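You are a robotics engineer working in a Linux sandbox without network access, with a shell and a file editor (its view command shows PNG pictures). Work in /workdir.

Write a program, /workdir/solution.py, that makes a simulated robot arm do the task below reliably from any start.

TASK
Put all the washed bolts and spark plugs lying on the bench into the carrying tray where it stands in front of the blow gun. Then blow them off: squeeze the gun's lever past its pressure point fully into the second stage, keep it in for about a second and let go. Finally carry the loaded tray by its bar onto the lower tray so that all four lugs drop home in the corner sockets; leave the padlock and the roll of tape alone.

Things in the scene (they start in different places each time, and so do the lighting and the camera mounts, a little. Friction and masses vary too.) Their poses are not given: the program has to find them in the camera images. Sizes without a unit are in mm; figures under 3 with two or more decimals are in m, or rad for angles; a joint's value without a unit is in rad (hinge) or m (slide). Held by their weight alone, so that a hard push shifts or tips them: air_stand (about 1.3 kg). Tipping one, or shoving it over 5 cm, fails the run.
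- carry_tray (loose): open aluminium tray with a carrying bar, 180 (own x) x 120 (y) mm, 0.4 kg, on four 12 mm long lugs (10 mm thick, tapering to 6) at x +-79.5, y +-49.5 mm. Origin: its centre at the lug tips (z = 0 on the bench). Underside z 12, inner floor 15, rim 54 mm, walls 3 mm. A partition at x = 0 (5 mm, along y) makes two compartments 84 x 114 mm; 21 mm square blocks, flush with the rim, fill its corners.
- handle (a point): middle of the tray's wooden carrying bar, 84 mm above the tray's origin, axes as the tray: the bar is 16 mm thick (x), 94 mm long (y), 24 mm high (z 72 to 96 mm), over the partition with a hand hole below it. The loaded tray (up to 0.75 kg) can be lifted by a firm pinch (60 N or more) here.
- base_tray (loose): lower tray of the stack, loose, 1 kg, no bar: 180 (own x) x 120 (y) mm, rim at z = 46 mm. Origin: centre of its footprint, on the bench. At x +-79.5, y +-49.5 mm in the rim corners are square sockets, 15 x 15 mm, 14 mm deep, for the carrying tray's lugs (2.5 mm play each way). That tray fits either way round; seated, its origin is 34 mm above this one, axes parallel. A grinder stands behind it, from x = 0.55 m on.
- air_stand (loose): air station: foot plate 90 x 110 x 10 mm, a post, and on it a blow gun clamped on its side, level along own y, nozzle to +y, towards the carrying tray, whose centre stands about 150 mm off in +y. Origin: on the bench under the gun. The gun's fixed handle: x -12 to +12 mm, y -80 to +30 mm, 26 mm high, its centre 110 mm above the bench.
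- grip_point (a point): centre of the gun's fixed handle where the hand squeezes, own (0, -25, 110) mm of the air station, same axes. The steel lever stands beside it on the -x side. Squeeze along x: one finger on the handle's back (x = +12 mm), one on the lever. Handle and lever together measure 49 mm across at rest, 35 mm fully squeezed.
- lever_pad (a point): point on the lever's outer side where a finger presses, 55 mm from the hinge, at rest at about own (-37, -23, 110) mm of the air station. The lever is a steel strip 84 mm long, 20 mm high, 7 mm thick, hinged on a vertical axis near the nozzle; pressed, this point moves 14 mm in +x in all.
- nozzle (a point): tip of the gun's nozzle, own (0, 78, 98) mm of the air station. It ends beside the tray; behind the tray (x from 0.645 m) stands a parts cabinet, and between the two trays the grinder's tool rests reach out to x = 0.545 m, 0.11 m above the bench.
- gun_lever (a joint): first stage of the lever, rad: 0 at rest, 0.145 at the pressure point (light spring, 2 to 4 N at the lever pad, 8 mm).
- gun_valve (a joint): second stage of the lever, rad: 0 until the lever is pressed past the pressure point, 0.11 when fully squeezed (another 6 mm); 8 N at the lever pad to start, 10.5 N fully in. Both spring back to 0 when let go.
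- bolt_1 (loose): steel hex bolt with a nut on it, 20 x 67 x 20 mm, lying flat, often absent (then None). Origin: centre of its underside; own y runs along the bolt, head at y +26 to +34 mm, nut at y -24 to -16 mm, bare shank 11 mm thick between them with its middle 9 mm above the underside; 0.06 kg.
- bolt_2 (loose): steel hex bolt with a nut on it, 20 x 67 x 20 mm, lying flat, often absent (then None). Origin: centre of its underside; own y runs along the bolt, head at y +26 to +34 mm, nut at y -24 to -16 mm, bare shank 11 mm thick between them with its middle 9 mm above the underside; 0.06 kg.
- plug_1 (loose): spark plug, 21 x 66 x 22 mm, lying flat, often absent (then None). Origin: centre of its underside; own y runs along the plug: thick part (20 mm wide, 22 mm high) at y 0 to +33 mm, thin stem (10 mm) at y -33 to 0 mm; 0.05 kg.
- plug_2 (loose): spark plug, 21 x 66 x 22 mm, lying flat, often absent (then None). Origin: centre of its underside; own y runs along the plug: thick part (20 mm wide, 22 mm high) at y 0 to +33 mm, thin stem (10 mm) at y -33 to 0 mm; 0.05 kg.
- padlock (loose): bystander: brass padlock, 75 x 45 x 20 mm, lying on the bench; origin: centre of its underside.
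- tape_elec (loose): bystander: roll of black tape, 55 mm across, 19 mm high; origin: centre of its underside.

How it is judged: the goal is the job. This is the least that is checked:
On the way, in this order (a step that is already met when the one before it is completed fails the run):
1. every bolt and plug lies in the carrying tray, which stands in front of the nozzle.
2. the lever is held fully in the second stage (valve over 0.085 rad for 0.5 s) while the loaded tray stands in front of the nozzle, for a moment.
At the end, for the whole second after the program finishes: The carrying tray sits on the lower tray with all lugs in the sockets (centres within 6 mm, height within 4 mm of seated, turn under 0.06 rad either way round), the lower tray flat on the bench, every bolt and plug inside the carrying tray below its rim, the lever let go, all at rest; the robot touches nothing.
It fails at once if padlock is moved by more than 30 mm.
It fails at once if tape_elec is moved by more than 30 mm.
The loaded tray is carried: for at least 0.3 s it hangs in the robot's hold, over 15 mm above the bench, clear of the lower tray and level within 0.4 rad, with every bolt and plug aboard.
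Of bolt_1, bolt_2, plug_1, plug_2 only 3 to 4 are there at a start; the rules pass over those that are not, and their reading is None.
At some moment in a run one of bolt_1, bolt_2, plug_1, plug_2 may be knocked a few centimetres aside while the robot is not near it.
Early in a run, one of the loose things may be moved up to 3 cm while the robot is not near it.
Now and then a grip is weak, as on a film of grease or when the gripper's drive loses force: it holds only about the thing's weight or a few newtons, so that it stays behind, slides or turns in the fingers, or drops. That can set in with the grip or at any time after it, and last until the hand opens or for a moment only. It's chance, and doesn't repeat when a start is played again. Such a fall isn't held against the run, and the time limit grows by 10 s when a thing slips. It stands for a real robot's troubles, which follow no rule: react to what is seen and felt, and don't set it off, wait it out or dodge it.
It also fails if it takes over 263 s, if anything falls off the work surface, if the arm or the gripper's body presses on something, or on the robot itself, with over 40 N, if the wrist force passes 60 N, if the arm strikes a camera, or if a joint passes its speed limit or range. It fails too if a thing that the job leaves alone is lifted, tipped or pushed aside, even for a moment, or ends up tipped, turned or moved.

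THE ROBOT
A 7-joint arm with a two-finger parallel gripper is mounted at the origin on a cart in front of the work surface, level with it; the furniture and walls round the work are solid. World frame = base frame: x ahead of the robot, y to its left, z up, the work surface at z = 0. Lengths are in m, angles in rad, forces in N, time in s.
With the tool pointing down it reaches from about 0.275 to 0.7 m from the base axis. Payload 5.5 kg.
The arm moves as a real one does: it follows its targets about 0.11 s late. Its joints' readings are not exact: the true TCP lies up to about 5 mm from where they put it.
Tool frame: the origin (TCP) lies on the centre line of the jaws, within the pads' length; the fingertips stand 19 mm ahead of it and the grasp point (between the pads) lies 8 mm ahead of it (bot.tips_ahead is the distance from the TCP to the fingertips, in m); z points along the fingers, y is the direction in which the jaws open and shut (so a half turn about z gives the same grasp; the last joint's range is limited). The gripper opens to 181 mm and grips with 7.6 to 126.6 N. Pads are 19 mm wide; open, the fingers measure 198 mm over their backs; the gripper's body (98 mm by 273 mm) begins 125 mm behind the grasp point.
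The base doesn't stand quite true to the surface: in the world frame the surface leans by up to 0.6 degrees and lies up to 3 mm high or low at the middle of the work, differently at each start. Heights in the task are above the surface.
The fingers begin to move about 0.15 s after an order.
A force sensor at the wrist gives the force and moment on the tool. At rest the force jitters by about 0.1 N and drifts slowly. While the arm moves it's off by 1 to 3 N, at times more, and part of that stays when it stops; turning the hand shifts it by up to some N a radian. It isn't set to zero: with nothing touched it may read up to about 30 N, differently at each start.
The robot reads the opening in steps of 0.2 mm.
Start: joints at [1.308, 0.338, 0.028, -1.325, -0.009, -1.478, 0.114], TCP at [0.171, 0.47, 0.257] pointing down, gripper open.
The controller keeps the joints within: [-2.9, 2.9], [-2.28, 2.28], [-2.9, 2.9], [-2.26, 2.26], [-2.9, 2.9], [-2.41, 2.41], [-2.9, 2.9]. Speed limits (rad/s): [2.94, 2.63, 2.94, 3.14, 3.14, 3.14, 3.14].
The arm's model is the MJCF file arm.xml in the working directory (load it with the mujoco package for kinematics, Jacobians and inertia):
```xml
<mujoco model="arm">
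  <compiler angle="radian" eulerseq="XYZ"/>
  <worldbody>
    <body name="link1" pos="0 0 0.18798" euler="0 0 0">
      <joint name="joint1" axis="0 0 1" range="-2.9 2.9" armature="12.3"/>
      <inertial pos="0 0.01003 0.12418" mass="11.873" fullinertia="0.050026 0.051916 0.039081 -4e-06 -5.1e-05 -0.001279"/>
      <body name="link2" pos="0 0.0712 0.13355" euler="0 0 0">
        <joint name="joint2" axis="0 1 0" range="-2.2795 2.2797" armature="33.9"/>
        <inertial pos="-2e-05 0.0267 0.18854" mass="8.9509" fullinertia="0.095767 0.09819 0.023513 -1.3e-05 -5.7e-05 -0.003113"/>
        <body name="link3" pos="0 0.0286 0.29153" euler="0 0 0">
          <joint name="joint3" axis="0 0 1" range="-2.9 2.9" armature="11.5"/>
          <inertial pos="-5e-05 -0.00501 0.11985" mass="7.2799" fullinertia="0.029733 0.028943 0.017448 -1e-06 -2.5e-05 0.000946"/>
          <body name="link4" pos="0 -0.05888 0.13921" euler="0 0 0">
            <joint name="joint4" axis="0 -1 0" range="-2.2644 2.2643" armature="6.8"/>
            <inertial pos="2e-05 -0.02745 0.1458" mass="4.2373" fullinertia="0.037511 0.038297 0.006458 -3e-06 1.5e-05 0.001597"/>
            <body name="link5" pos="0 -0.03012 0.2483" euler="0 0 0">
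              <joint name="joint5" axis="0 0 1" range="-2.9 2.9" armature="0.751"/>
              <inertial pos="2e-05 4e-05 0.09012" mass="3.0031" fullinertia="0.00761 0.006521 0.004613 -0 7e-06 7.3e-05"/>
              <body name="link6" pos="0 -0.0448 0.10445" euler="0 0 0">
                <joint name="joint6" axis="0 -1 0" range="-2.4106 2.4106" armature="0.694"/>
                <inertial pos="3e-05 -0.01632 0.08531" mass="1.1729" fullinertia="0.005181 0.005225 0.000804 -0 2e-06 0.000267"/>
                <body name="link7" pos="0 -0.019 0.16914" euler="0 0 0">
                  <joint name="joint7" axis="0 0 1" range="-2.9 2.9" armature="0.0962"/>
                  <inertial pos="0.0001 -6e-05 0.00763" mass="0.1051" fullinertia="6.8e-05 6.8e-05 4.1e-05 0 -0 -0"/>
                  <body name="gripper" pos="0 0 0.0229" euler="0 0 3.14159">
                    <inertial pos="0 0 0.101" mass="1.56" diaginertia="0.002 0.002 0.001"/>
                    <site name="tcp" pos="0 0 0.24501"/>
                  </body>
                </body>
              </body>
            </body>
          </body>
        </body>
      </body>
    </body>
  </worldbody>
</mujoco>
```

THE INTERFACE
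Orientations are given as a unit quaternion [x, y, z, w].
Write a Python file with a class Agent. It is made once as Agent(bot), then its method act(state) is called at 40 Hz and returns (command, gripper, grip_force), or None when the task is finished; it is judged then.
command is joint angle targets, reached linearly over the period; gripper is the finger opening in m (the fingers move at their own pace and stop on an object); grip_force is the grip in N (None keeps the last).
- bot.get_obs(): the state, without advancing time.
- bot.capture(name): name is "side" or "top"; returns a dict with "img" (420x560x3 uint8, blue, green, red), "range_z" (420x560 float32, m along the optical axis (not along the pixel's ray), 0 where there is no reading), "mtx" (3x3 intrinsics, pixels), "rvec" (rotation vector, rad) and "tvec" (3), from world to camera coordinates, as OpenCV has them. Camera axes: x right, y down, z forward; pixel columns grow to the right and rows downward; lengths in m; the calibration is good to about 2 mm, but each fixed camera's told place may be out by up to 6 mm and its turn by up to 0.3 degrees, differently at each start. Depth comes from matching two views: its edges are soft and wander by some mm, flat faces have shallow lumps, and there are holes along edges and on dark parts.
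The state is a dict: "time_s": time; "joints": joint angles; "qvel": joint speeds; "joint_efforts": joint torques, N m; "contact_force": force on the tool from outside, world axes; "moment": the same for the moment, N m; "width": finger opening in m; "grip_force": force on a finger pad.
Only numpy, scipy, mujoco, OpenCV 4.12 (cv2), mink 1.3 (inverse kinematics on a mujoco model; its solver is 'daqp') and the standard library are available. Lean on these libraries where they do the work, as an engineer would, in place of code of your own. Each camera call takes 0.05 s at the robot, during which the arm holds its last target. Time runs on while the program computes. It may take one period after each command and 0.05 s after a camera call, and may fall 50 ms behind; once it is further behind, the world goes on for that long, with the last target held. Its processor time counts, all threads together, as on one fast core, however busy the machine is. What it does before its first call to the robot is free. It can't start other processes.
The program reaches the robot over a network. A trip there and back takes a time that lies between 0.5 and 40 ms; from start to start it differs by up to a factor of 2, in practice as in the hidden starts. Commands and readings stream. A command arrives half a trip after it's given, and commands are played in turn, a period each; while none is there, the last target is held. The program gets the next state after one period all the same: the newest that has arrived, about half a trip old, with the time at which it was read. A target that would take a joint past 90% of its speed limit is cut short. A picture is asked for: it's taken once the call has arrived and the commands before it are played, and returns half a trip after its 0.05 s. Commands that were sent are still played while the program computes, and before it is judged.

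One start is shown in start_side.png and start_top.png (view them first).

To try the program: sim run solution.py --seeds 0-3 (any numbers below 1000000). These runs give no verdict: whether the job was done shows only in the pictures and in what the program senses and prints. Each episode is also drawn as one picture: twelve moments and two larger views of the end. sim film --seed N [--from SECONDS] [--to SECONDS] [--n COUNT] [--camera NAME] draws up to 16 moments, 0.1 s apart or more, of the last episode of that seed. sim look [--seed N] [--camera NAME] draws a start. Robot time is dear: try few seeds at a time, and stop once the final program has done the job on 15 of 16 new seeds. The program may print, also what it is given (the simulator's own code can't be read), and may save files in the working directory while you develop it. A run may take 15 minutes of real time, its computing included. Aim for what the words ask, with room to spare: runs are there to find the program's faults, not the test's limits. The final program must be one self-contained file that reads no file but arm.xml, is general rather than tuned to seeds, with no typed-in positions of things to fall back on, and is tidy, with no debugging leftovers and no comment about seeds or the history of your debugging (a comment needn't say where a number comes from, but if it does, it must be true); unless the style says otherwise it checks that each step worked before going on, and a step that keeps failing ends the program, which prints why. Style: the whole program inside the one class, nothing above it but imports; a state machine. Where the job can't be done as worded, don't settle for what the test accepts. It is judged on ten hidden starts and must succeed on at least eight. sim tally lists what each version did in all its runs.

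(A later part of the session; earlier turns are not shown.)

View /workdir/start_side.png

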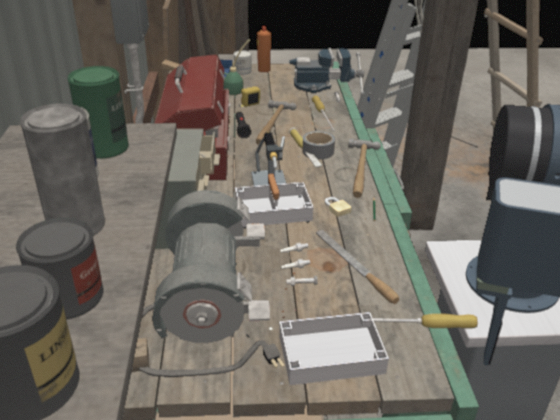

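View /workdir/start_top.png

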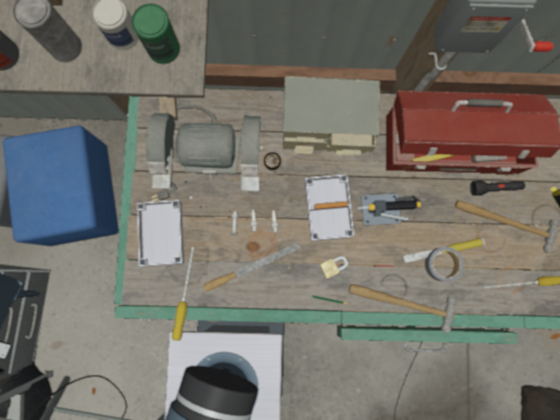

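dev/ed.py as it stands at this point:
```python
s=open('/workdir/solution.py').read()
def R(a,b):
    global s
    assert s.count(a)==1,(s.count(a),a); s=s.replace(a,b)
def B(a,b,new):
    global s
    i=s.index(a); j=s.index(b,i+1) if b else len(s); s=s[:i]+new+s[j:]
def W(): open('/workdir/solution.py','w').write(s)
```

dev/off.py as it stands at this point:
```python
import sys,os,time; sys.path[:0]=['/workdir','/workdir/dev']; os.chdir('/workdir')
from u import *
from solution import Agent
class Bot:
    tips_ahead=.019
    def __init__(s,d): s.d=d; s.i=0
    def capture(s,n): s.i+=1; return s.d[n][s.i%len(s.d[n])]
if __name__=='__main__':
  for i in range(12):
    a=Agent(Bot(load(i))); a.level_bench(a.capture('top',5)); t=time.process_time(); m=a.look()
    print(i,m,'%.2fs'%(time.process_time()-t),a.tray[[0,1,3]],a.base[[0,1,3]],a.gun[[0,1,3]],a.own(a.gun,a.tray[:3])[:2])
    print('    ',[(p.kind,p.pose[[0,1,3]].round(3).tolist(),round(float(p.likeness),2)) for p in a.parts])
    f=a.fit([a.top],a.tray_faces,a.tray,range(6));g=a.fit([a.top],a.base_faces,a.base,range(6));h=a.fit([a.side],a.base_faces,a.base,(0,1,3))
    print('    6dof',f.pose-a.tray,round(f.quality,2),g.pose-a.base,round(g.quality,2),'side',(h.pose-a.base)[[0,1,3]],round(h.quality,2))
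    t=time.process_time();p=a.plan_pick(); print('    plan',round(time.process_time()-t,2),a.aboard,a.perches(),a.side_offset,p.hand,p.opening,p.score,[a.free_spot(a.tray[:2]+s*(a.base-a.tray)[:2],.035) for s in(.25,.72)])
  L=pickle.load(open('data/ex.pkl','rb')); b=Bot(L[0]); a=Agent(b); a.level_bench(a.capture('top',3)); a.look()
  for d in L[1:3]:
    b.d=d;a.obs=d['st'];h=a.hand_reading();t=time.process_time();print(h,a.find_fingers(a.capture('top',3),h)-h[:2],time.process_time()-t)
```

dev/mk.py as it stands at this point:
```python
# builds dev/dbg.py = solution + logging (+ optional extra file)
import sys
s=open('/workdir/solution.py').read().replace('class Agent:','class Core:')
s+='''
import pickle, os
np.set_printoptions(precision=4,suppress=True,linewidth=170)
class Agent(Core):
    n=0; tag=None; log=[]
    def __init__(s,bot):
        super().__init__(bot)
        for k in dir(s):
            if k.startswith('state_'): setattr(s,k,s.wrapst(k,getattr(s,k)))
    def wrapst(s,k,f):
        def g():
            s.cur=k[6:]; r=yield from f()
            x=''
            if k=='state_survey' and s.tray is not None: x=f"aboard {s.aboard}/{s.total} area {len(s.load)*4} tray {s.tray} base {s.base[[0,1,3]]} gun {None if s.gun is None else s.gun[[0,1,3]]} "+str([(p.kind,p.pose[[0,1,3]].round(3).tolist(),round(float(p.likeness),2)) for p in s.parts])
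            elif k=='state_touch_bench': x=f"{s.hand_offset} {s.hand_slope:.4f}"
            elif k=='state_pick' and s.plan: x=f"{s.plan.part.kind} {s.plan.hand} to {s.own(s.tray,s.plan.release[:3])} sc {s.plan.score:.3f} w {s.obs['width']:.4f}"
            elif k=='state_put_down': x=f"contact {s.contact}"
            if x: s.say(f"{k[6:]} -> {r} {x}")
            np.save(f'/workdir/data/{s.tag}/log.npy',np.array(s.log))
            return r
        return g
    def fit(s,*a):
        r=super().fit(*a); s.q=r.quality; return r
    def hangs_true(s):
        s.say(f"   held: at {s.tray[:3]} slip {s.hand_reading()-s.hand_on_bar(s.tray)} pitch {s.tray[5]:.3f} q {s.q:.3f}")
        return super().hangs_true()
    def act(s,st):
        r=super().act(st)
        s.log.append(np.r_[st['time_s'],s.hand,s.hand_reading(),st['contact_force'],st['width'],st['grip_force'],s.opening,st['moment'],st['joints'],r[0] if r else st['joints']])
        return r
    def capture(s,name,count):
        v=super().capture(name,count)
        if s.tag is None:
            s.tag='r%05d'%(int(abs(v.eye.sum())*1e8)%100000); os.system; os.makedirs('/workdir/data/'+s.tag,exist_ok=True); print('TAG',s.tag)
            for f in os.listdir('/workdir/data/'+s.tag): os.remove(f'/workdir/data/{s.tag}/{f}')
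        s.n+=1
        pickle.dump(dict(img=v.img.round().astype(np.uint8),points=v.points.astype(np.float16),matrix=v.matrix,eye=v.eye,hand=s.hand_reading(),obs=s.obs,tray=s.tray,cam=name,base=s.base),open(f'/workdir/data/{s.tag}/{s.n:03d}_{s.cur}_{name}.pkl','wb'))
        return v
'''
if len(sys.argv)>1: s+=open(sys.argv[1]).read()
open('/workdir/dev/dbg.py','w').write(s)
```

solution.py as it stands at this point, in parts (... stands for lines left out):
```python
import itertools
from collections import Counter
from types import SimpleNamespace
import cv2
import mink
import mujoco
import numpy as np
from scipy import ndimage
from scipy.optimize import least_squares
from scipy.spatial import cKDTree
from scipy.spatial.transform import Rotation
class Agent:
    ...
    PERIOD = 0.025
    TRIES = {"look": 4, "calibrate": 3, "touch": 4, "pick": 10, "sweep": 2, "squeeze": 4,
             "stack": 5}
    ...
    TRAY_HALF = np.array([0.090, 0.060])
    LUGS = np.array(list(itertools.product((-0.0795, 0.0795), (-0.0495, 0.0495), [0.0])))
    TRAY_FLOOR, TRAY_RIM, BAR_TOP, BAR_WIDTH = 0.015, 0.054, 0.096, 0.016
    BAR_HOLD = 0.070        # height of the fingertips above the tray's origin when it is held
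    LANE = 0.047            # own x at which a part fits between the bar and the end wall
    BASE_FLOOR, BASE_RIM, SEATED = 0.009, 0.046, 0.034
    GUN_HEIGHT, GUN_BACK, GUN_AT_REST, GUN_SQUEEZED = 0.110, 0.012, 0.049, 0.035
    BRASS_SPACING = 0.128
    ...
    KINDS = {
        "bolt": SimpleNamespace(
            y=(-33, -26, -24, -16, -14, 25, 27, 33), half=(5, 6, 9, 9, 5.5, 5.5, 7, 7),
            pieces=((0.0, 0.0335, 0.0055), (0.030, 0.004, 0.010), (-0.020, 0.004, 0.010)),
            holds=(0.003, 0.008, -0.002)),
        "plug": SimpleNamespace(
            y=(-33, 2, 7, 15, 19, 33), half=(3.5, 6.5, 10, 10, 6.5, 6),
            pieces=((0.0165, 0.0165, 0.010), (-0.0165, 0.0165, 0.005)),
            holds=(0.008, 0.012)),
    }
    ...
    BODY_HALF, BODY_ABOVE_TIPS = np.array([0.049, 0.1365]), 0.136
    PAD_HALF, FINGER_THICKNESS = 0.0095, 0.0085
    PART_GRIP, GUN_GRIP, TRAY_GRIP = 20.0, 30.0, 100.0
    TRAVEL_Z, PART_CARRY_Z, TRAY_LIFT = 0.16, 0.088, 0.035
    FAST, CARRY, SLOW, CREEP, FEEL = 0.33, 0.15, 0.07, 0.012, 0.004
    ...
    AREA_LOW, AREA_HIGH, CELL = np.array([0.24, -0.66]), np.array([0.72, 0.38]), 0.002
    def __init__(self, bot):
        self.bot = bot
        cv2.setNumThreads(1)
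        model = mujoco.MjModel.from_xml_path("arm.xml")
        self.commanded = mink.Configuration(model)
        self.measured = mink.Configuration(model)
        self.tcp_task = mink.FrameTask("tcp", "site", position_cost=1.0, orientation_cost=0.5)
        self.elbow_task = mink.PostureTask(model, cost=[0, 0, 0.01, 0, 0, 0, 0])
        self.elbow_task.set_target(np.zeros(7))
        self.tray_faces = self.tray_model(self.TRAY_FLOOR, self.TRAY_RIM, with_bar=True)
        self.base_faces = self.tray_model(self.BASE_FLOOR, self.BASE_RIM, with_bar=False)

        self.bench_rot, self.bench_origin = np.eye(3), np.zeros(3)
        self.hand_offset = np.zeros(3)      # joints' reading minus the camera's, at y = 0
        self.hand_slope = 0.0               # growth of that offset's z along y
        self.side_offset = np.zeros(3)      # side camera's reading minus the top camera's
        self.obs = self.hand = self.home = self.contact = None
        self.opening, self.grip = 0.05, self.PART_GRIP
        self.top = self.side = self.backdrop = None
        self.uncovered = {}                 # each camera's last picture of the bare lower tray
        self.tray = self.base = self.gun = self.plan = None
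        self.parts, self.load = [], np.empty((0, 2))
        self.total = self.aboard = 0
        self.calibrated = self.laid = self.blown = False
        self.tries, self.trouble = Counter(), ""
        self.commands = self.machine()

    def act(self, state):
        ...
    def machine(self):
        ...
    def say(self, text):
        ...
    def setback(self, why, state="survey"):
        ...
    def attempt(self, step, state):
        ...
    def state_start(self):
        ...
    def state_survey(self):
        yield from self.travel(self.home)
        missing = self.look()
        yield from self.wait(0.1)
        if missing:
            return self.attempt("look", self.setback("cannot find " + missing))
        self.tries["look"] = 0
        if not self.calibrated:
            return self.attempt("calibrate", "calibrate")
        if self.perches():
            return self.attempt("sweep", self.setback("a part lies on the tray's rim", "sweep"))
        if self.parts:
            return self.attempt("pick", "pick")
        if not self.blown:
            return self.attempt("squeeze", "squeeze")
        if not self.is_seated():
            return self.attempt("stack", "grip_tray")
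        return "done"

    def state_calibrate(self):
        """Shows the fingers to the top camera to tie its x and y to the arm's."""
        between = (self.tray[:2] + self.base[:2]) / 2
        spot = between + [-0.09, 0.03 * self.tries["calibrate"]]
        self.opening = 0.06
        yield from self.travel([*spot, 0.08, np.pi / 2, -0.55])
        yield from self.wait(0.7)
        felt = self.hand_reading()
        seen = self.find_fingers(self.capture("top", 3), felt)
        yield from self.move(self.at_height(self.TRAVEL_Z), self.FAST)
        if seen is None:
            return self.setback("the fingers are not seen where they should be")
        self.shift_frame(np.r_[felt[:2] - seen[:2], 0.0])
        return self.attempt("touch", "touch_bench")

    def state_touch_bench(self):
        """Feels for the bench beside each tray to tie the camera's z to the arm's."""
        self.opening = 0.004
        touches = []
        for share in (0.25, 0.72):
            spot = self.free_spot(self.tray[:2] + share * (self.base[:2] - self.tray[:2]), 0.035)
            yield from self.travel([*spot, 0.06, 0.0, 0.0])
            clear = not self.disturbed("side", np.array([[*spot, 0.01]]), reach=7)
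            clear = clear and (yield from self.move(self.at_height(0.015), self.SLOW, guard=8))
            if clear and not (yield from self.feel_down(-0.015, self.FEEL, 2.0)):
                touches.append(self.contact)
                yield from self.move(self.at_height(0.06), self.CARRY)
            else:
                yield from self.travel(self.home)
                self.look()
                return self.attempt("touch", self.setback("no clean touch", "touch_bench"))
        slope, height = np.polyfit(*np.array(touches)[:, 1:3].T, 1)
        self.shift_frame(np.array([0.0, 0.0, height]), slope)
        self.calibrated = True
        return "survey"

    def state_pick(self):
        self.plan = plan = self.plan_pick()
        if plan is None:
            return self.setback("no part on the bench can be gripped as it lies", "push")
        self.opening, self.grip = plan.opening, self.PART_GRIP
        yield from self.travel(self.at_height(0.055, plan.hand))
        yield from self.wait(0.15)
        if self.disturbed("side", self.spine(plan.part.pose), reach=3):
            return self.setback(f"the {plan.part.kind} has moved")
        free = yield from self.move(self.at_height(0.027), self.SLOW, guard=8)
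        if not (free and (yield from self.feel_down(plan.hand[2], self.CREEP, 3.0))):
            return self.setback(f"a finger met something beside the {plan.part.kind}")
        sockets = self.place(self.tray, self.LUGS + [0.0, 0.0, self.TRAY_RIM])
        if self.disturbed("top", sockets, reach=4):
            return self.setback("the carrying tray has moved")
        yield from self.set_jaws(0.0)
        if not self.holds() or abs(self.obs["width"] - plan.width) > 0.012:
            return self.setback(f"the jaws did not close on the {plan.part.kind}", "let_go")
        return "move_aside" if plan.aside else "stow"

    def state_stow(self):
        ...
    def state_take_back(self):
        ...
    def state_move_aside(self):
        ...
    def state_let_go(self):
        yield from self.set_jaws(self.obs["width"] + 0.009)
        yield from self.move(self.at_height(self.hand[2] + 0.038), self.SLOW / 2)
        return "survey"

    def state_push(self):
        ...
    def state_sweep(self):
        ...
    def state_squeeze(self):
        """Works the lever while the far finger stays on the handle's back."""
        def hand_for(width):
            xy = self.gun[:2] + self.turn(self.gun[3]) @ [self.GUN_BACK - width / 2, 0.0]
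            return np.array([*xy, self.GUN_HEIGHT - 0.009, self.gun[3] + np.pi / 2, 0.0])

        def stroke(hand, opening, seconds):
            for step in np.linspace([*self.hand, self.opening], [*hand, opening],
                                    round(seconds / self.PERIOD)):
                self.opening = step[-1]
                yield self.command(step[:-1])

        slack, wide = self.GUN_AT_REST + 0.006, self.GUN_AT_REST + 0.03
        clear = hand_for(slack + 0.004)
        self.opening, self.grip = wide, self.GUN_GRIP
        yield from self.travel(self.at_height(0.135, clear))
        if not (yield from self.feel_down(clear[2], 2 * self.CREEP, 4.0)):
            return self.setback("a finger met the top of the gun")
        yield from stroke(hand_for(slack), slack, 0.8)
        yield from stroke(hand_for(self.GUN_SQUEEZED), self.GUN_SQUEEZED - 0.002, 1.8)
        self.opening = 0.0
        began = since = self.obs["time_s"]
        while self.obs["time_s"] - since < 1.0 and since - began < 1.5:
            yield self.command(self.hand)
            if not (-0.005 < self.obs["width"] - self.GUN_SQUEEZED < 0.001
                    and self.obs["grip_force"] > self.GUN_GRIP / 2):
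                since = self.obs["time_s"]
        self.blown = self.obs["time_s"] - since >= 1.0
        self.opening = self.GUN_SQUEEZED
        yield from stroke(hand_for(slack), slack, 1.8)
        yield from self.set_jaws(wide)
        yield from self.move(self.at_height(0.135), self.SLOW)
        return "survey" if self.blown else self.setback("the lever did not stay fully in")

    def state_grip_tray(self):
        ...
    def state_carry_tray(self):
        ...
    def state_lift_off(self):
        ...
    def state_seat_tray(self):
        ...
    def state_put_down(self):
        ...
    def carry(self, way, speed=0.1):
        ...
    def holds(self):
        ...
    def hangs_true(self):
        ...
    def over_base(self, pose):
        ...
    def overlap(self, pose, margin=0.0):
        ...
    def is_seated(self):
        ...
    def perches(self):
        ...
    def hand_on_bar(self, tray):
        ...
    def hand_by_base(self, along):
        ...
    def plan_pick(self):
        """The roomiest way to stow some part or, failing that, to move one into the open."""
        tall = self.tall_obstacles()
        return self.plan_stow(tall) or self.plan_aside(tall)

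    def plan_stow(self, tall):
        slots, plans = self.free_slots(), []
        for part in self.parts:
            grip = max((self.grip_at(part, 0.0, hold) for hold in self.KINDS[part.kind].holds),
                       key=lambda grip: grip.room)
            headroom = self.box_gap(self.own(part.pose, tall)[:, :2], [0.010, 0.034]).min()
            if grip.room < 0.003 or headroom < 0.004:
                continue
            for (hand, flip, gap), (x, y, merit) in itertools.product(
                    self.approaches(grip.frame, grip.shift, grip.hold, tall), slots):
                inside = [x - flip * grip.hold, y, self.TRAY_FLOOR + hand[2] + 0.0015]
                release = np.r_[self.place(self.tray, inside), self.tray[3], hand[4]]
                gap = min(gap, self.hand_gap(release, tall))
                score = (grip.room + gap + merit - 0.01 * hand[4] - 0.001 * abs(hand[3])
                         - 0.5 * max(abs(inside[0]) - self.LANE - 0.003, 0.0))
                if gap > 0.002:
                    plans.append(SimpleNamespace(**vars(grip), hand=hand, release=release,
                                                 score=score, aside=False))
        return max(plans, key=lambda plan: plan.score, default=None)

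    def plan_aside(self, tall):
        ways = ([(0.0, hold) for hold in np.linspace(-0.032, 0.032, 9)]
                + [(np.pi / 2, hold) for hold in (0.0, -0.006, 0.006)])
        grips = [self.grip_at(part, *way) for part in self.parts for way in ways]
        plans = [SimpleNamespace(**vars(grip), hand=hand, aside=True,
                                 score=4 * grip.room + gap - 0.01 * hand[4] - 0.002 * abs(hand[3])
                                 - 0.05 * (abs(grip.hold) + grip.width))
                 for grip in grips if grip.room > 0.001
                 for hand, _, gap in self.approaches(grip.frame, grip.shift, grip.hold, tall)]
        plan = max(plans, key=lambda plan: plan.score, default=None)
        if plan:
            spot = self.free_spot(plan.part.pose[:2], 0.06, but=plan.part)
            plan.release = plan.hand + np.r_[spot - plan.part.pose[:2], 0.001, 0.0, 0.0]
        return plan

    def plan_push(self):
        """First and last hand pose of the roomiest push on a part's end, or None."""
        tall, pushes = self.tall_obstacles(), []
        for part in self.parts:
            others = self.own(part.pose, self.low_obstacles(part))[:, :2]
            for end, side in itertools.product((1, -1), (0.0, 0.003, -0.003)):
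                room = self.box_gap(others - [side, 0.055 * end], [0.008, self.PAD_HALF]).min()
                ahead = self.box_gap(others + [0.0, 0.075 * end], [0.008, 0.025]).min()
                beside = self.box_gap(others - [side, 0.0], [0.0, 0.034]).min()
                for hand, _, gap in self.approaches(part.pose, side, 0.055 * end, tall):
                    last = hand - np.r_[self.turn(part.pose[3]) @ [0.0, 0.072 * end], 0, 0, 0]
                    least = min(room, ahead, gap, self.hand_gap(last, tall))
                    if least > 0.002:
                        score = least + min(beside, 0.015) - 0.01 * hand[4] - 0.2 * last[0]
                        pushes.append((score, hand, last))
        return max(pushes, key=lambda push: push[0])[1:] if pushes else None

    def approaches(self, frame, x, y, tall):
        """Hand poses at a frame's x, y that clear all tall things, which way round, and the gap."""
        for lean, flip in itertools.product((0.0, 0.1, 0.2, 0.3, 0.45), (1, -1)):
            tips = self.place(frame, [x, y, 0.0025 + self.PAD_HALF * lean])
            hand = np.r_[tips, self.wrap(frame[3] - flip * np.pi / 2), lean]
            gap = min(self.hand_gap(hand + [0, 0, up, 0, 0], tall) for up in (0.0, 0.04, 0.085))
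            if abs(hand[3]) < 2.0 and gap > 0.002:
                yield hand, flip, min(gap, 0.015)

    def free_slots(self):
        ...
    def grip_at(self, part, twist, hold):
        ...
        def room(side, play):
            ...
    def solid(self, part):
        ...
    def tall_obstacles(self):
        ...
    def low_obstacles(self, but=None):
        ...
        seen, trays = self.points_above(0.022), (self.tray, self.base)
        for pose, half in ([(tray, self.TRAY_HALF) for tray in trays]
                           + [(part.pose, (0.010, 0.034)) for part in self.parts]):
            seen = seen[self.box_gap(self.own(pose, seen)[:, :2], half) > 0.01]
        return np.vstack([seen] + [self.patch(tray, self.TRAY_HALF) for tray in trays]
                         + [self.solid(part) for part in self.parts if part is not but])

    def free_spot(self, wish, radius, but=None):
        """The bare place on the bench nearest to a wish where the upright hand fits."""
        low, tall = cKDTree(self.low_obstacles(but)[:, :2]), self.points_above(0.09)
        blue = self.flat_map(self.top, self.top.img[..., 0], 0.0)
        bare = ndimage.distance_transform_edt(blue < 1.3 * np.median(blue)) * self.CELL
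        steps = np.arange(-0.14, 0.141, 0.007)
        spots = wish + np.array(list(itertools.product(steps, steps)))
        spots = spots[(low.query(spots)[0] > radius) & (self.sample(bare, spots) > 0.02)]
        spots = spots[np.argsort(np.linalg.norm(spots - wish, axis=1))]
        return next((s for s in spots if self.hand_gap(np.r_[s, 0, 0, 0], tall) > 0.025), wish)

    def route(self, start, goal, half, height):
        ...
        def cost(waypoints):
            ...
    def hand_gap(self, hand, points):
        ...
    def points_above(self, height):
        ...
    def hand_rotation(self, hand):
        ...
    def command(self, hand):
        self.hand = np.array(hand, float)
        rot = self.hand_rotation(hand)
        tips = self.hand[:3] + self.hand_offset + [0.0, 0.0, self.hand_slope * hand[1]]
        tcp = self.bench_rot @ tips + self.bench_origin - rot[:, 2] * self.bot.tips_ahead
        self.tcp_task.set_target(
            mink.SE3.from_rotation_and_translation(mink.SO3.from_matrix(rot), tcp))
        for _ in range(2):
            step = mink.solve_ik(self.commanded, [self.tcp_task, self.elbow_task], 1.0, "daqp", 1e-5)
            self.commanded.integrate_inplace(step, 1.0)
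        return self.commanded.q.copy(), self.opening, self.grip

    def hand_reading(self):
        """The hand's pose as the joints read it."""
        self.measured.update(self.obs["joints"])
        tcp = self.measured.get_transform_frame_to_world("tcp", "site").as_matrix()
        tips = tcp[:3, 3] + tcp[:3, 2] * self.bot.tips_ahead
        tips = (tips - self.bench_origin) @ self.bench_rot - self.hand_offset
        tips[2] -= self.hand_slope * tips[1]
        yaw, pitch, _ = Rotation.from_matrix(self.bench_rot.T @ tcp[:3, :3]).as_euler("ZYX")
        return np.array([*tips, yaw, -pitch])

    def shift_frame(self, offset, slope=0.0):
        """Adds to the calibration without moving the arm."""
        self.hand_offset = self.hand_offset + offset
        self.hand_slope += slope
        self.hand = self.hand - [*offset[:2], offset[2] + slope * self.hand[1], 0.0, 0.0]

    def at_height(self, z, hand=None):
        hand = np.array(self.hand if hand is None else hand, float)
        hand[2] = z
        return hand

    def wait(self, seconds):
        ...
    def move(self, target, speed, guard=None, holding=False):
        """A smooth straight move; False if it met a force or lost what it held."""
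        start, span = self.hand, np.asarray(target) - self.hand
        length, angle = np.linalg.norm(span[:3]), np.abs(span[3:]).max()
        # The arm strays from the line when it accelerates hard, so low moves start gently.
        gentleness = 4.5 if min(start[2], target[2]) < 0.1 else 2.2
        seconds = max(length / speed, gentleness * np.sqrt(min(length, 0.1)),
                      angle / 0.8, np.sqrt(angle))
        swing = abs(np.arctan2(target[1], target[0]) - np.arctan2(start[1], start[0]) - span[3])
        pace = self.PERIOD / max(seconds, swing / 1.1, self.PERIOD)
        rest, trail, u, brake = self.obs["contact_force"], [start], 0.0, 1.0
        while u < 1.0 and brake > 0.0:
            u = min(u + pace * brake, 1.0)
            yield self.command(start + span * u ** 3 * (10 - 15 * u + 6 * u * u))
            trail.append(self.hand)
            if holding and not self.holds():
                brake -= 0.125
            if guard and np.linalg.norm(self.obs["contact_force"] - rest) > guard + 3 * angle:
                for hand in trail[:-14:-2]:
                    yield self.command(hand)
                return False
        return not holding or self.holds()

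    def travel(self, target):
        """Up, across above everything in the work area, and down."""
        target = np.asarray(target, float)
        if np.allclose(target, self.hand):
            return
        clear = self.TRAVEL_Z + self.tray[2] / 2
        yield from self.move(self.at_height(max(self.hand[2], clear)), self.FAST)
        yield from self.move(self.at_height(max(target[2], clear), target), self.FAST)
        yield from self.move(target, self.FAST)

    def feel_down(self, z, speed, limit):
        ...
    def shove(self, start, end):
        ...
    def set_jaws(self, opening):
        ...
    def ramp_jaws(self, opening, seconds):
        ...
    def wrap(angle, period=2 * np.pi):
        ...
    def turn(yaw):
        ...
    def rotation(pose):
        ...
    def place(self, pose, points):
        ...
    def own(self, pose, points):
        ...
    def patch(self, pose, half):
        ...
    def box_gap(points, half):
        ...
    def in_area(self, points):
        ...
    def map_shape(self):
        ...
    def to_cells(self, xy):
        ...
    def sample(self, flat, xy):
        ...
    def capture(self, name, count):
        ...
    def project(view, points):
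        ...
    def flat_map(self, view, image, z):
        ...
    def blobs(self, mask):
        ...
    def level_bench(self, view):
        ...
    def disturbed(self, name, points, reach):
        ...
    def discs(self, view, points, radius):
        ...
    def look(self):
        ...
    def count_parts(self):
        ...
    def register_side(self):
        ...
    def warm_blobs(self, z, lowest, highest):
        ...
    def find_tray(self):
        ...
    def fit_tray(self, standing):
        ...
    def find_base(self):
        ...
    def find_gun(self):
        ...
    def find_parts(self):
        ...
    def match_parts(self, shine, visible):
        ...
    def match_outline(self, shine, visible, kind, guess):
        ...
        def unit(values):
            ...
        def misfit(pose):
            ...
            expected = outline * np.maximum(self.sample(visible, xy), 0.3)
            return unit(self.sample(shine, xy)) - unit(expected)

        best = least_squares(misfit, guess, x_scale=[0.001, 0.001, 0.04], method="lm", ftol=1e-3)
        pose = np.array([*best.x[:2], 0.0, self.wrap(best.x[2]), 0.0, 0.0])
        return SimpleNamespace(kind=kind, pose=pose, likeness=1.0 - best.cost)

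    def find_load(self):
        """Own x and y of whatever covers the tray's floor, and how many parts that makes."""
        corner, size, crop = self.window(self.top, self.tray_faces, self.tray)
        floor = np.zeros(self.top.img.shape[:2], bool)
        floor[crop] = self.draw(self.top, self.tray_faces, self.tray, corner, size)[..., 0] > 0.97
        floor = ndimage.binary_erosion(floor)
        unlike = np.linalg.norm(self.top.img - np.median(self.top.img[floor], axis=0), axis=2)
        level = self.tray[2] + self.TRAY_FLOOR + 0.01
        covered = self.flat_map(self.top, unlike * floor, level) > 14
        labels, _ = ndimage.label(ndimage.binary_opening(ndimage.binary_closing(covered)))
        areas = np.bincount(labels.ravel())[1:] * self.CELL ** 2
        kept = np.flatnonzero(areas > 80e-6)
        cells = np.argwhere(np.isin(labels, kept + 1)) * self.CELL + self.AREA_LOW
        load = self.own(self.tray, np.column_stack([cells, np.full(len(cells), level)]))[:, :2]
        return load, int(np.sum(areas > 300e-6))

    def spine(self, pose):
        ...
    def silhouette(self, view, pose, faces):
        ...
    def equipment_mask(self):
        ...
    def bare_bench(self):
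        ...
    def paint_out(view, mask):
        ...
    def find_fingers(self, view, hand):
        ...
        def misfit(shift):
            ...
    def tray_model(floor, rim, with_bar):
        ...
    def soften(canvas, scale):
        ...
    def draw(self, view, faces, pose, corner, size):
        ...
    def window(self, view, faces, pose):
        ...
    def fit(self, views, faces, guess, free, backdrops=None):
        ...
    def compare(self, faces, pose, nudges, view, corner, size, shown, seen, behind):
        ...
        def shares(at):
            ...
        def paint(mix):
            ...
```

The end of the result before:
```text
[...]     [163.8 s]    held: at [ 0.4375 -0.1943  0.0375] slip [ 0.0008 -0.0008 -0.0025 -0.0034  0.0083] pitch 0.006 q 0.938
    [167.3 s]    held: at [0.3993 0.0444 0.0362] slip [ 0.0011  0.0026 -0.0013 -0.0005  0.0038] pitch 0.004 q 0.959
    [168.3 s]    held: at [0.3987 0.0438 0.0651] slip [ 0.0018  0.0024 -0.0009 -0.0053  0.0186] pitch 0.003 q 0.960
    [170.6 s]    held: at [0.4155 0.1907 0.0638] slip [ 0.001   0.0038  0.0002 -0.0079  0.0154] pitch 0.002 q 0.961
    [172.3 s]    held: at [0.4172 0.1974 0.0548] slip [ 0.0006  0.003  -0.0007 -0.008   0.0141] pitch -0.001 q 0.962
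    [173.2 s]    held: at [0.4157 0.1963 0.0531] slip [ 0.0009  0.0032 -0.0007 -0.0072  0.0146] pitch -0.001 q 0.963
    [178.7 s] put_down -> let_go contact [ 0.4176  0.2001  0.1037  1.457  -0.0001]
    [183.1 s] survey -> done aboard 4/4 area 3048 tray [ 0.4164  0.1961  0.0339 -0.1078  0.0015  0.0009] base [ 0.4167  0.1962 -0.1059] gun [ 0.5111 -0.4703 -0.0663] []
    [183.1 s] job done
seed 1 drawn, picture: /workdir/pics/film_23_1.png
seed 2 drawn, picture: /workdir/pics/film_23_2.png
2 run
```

```bash
cd /workdir/dev; cat > p5.py <<'E'
from ed import *
B("            # Parts that touch match","            if not 3 <=","            self.parts = [part for part in self.find_parts() if part.likeness > 0.89]\n")
R('''        return SimpleNamespace(kind=kind, pose=pose, likeness=1.0 - best.cost)''','''        seen = self.sample(shine, grid @ self.turn(pose[3]).T + pose[:2]).reshape(across.shape)
        girth = self.CELL * np.median(seen.sum(axis=0)[np.abs(along[0]) < 28])
        return SimpleNamespace(kind=kind, pose=pose, likeness=1.0 - best.cost, girth=girth)''')
W()
E
python p5.py; cd ..; export OMP_NUM_THREADS=1 OPENBLAS_NUM_THREADS=1; cat > dev/k.py <<'E'
from off import *
for i in range(12):
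    a=Agent(Bot(load(i))); a.level_bench(a.capture('top',5)); a.look(); g2=[round(p.girth*1e3,1) for p in a.parts]; a.backdrop=None
    print(i,a.total,np.array(g2),[(round(float(p.likeness),2),round(float(p.girth*1e3),1)) for p in a.find_parts()])
    S=a.side;P=a.place(a.gun,[0,.064,0]);u=a.project(S,P).round().astype(int);c=S.img[u[1]-12:u[1]+8,u[0]-10:u[0]+11]
    w=np.clip(c[...,1]-c[...,0]-35,0,20);yy,xx=np.indices(w.shape);m=np.array([(w*xx).sum(),(w*yy).sum()])/w.sum()+u-[10,12]
    from scipy.optimize import least_squares as ls
    r=ls(lambda X:np.r_[a.project(S,X)-m,a.project(a.top,X)-a.project(a.top,P)],P);print('    brass',(r.x-P)*1e3,r.fun)
E
python dev/k.py; sim film --seed 2 --from 142 --to 148 --n 4 --camera side
```

```text
0 3 [7.4 6.1 7.3] [(0.97, 7.1), (0.97, 6.2), (0.96, 7.1), (0.81, 12.3), (0.66, 7.0)]
    brass [1.3756 0.533  3.5951] [ 0.6821  0.1222  0.0921 -0.7157]
1 4 [7.6 7.4 6.6 6.3] [(0.97, 7.5), (0.97, 7.4), (0.96, 6.1), (0.95, 6.2), (0.82, 13.4), (0.8, 3.5), (0.73, 3.3)]
    brass [-0.2545  2.2361 11.79  ] [ 0.5155  0.087   0.0661 -0.5344]
2 4 [6.1 7.4 6.9 6.2] [(0.96, 6.1), (0.96, 6.6), (0.95, 7.0), (0.94, 5.8), (0.81, 12.3), (0.66, 6.0)]
    brass [1.4575 0.8263 5.6892] [ 0.8076  0.1466  0.0999 -0.8547]
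3 3 [6.6 6.6 5.9] [(0.96, 6.5), (0.96, 6.5), (0.95, 5.5), (0.82, 12.4), (0.77, 3.0)]
    brass [-1.2382  2.4735 11.8056] [ 0.1747  0.036   0.0209 -0.1851]
4 4 [9.2 9.  8.1 8.2] [(0.97, 8.6), (0.97, 8.9), (0.97, 7.6), (0.96, 7.5), (0.81, 13.1), (0.8, 4.3), (0.78, 3.9)]
    brass [1.7466 0.7899 5.4812] [ 0.9165  0.2052  0.0883 -0.9642]
5 4 [9. 9. 8. 8.] [(0.98, 8.4), (0.97, 8.4), (0.96, 7.3), (0.96, 7.7), (0.87, 5.3), (0.82, 12.8), (0.82, 4.2), (0.76, 4.0), (0.66, 3.8)]
    brass [1.8087 0.8706 6.8144] [ 0.9885  0.1838  0.1456 -1.0687]
6 3 [8.3 8.6 7. ] [(0.97, 8.2), (0.97, 8.2), (0.96, 7.0), (0.82, 12.3), (0.8, 3.9), (0.75, 3.4)]
    brass [-2.7137  1.7283  7.9044] [-0.4583 -0.0894 -0.0758  0.4923]
7 3 [9.2 7.8 7.9] [(0.97, 9.2), (0.97, 7.5), (0.96, 7.8), (0.83, 4.2), (0.81, 13.4), (0.75, 4.3), (0.65, 3.9)]
    brass [-0.443   1.3265  6.4206] [ 0.1851  0.0388  0.0229 -0.2002]
8 3 [6.4 5.5 7.5] [(0.96, 6.0), (0.96, 6.5), (0.95, 5.7), (0.82, 12.5)]
    brass [0.1077 1.5968 8.9441] [ 0.5357  0.1062  0.0775 -0.5688]
9 0 [8.9 7.8 7.7 9.4 3.6] [(0.97, 8.9), (0.96, 7.8), (0.96, 7.7), (0.95, 9.4), (0.91, 3.6), (0.81, 13.0), (0.81, 4.2), (0.78, 4.2)]
    brass [2.6898 0.1631 3.4857] [ 1.0931  0.2742  0.1889 -1.1873]
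10 3 [6.4 5.6 5.9] [(0.97, 6.1), (0.96, 5.6), (0.96, 5.7), (0.82, 12.3), (0.8, 3.3)]
    brass [0.5642 1.4461 7.9   ] [ 0.626   0.1416  0.0697 -0.6742]
11 3 [7.9 7.8 6.6] [(0.96, 7.0), (0.95, 7.7), (0.95, 6.2), (0.81, 12.6)]
    brass [ 3.1406  1.9372 12.7596] [ 1.8641  0.4076  0.2753 -1.9284]
picture: /workdir/pics/part_0_2.png
```

```bash
cd /workdir/dev; cat > p6.py <<'E'
from ed import *
B("        girth = self.CELL","\n    def find_load",'''        profile = seen[:, np.abs(along[0]) < 28].mean(axis=1)
        girth = self.CELL * profile.sum() / max(profile.max(), 0.3)
        return SimpleNamespace(kind=kind, pose=pose, likeness=1.0 - best.cost, girth=girth)
''')
B('    def state_touch_bench','    def state_pick','''    def state_touch_bench(self):
        """Feels for the bench between the trays to tie the camera's z to the arm's."""
        self.opening = 0.004
        spot = self.free_spot(0.75 * self.tray[:2] + 0.25 * self.base[:2], 0.035)
        yield from self.travel([*spot, 0.06, 0.0, 0.0])
        if (self.disturbed("side", np.array([[*spot, 0.01]]), reach=7)
                or not (yield from self.move(self.at_height(0.014), self.SLOW, guard=8))):
            return self.setback("something lies where the bench was bare")
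        if (yield from self.feel_down(-0.018, self.FEEL, 2.0)):
            return self.setback("the bench is not felt where it is seen")
        self.shift_frame([0.0, 0.0, self.contact[2]])
        self.touched = True
        return "survey"

''')
R('''        return self.attempt("touch", "touch_bench")

    def''','''        self.calibrated = True
        return "touch_bench"

    def''')
R('''        if self.perches():
            return self.attempt''','''        if not self.touched:
            return self.attempt("touch", "touch_bench")
        if self.perches():
            return self.attempt''')
R("self.calibrated = self.laid =","self.calibrated = self.touched = self.laid =")
R("minus the camera's, at y = 0\n        self.hand_slope = 0.0               # growth of that offset's z along y\n","minus the top camera's\n")
R(" + [0.0, 0.0, self.hand_slope * hand[1]]","")
R("        tips[2] -= self.hand_slope * tips[1]\n","")
B("    def shift_frame","    def at_height",'''    def shift_frame(self, offset):
        """Adds to the calibration without moving the arm."""
        self.hand_offset = self.hand_offset + offset
        self.hand = self.hand - [*offset, 0.0, 0.0]

''')
R('''        free = yield from self.move(self.at_height(0.027), self.SLOW, guard=8)
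        if not (free and (yield from self.feel_down(plan.hand[2], self.CREEP, 3.0))):
''','''        if (yield from self.move(self.at_height(0.027), self.SLOW, guard=8)):
            yield from self.feel_down(plan.hand[2], self.CREEP, 3.0)
        if self.hand[2] > plan.hand[2] + 0.003:
''')
R('''so low moves start gently.
        gentleness = 4.5 if min(start[2], target[2]) < 0.1 else 2.2
        seconds = max(length / speed, gentleness * np.sqrt(min(length, 0.1)),
                      angle / 0.8, np.sqrt(angle))''','''so slow moves start gently.
        gentleness = 2.4 if speed >= self.FAST else 4.2
        seconds = max(length / speed, gentleness * np.sqrt(length), angle / 0.8, np.sqrt(angle))''')
R('''        yield from self.move(self.at_height(max(self.hand[2], clear)), self.FAST)
''','''        yield from self.move(self.at_height(max(self.hand[2], clear)), self.CARRY * 0.6)
''')
R('''        yield from self.move(self.at_height(self.hand[2] + 0.038), self.SLOW / 2)
''','')
R('''        yield from self.move(self.at_height(0.135), self.SLOW)
''','')
# reach
R('''        self.tray_faces = self.tray''','''        self.measured.update(np.array([0, 0, 0, model.jnt_range[3, 0] + 0.08, 0, 0, 0]))
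        self.shoulder = np.array([0.0, 0.0, self.measured.data.body("link2").xpos[2]])
        self.wrist_back = (model.body("link7").pos[2] + model.body("gripper").pos[2]
                           + model.site("tcp").pos[2] + bot.tips_ahead)
        self.least_reach = np.linalg.norm(self.measured.data.body("link6").xpos - self.shoulder)
        self.tray_faces = self.tray''')
R('''            gap = min(self.hand_gap(hand + [0, 0, up, 0, 0], tall) for up in (0.0, 0.04, 0.085))
            if abs(hand[3]) < 2.0 and gap > 0.002:
                yield hand, flip, min(gap, 0.015)
''','''            if self.reachable(hand):
                gap = min(self.hand_gap(hand + [0, 0, up, 0, 0], tall) for up in (0.0, 0.04, 0.085))
                if gap > 0.002:
                    yield hand, flip, min(gap, 0.015)

    def reachable(self, hand):
        """Whether a hand pose keeps the elbow and the last joint off their limits."""
        wrist = hand[:3] - self.hand_rotation(hand)[:, 2] * self.wrist_back
        return abs(hand[3]) < 2.0 and np.linalg.norm(wrist - self.shoulder) > self.least_reach
''')
R('''                if gap > 0.002:
                    plans.append''','''                if gap > 0.002 and self.reachable(release):
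                    plans.append''')
R("if least > 0.002:","if least > 0.002 and self.reachable(last):")
B("        plan = max(plans, key=lambda plan: plan.score, default=None)\n        if plan:","    def plan_push",'''        for plan in sorted(plans, key=lambda plan: -plan.score)[:6]:
            centre = plan.part.pose[:2]
            for spot in self.free_spots(centre - [0.03, 0.0], 0.06, but=plan.part):
                plan.release = plan.hand + np.r_[spot - centre, 0.001, 0.0, 0.0]
                if (np.linalg.norm(spot - centre) > 0.02 and self.reachable(plan.release)
                        and self.hand_gap(plan.release, tall) > 0.008):
                    return plan
        return None

''')
R('''    def free_spot(self, wish, radius, but=None):
        """The bare place on the bench nearest to a wish where the upright hand fits."""
        low, tall = cKDTree(self.low_obstacles(but)[:, :2]), self.points_above(0.09)
''','''    def free_spots(self, wish, radius, but=None):
        """Bare places on the bench, the nearest to a wish first."""
        low = cKDTree(self.low_obstacles(but)[:, :2])
''')
B("        spots = spots[np.argsort(","\n    def route","        return spots[np.argsort(np.linalg.norm(spots - wish, axis=1))]\n")
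R('''        spot = self.free_spot(0.75 * self.tray[:2] + 0.25 * self.base[:2], 0.035)
''','''        tall = self.tall_obstacles()
        spot = max(self.free_spots(0.75 * self.tray[:2] + 0.25 * self.base[:2], 0.035)[:200],
                   key=lambda xy: min(self.hand_gap(np.r_[xy, 0, 0, 0], tall), 0.02))
''')
R('''                for hand, _, gap in self.approaches(part.pose, side, 0.055 * end, tall):
''','''                square = np.r_[self.place(part.pose, [side, 0.055 * end, 0.0]), np.pi / 2, 0, 0]
                for hand, _, gap in (*self.approaches(part.pose, side, 0.055 * end, tall),
                                     *self.approaches(square, 0.0, 0.0, tall)):
''')
R("[0.008, self.PAD_HALF]).min()","self.PAD_HALF).min()")
R('''    def travel(self, target):
        """Up''','''    def travel(self, target):
        """Up''')
W()
E
python p6.py; cd ..; export OMP_NUM_THREADS=1 OPENBLAS_NUM_THREADS=1; sed -i 's/ {s.hand_slope:.4f}//' dev/mk.py;  python dev/k.py | grep -v brass
```

```text
0 3 [11.9 11.4 11.9] [(0.97, 11.6), (0.97, 11.1), (0.96, 11.6), (0.81, 19.5), (0.66, 12.3)]
1 4 [11.8 11.5 11.  10.5] [(0.97, 11.5), (0.97, 11.6), (0.96, 10.2), (0.95, 10.6), (0.82, 19.5), (0.8, 8.7), (0.73, 7.2)]
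2 4 [11.2 12.1 11.6 10.9] [(0.96, 10.8), (0.96, 11.1), (0.95, 11.3), (0.94, 10.3), (0.81, 19.6), (0.66, 13.3)]
3 3 [11.6 11.5 11. ] [(0.96, 11.4), (0.96, 11.3), (0.95, 10.6), (0.82, 19.2), (0.77, 6.8)]
4 4 [12.9 12.5 11.8 12. ] [(0.97, 12.4), (0.97, 12.5), (0.97, 11.4), (0.96, 11.5), (0.81, 19.8), (0.8, 9.5), (0.78, 9.1)]
5 4 [12.5 12.8 11.8 11.8] [(0.98, 12.3), (0.97, 12.3), (0.96, 11.3), (0.96, 11.5), (0.87, 16.4), (0.82, 19.5), (0.82, 9.4), (0.76, 8.4), (0.66, 8.6)]
6 3 [12.7 12.7 11.6] [(0.97, 12.4), (0.97, 12.2), (0.96, 11.2), (0.82, 19.6), (0.8, 9.6), (0.75, 7.4)]
7 3 [13.1 11.6 11.7] [(0.97, 12.7), (0.97, 11.2), (0.96, 11.4), (0.83, 9.1), (0.81, 19.7), (0.75, 8.8), (0.65, 8.5)]
8 3 [11.5 10.8 11.8] [(0.96, 11.0), (0.96, 11.0), (0.95, 10.4), (0.82, 19.5)]
9 0 [12.5 11.7 11.4 12.8 11.4] [(0.97, 12.5), (0.96, 11.7), (0.96, 11.4), (0.95, 12.8), (0.91, 11.4), (0.81, 19.5), (0.81, 9.4), (0.78, 9.3)]
10 3 [12.  11.1 11.3] [(0.97, 11.5), (0.96, 10.8), (0.96, 10.9), (0.82, 19.2), (0.8, 7.1)]
11 3 [11.9 11.7 10.9] [(0.96, 11.5), (0.95, 11.5), (0.95, 10.2), (0.81, 19.6)]
```

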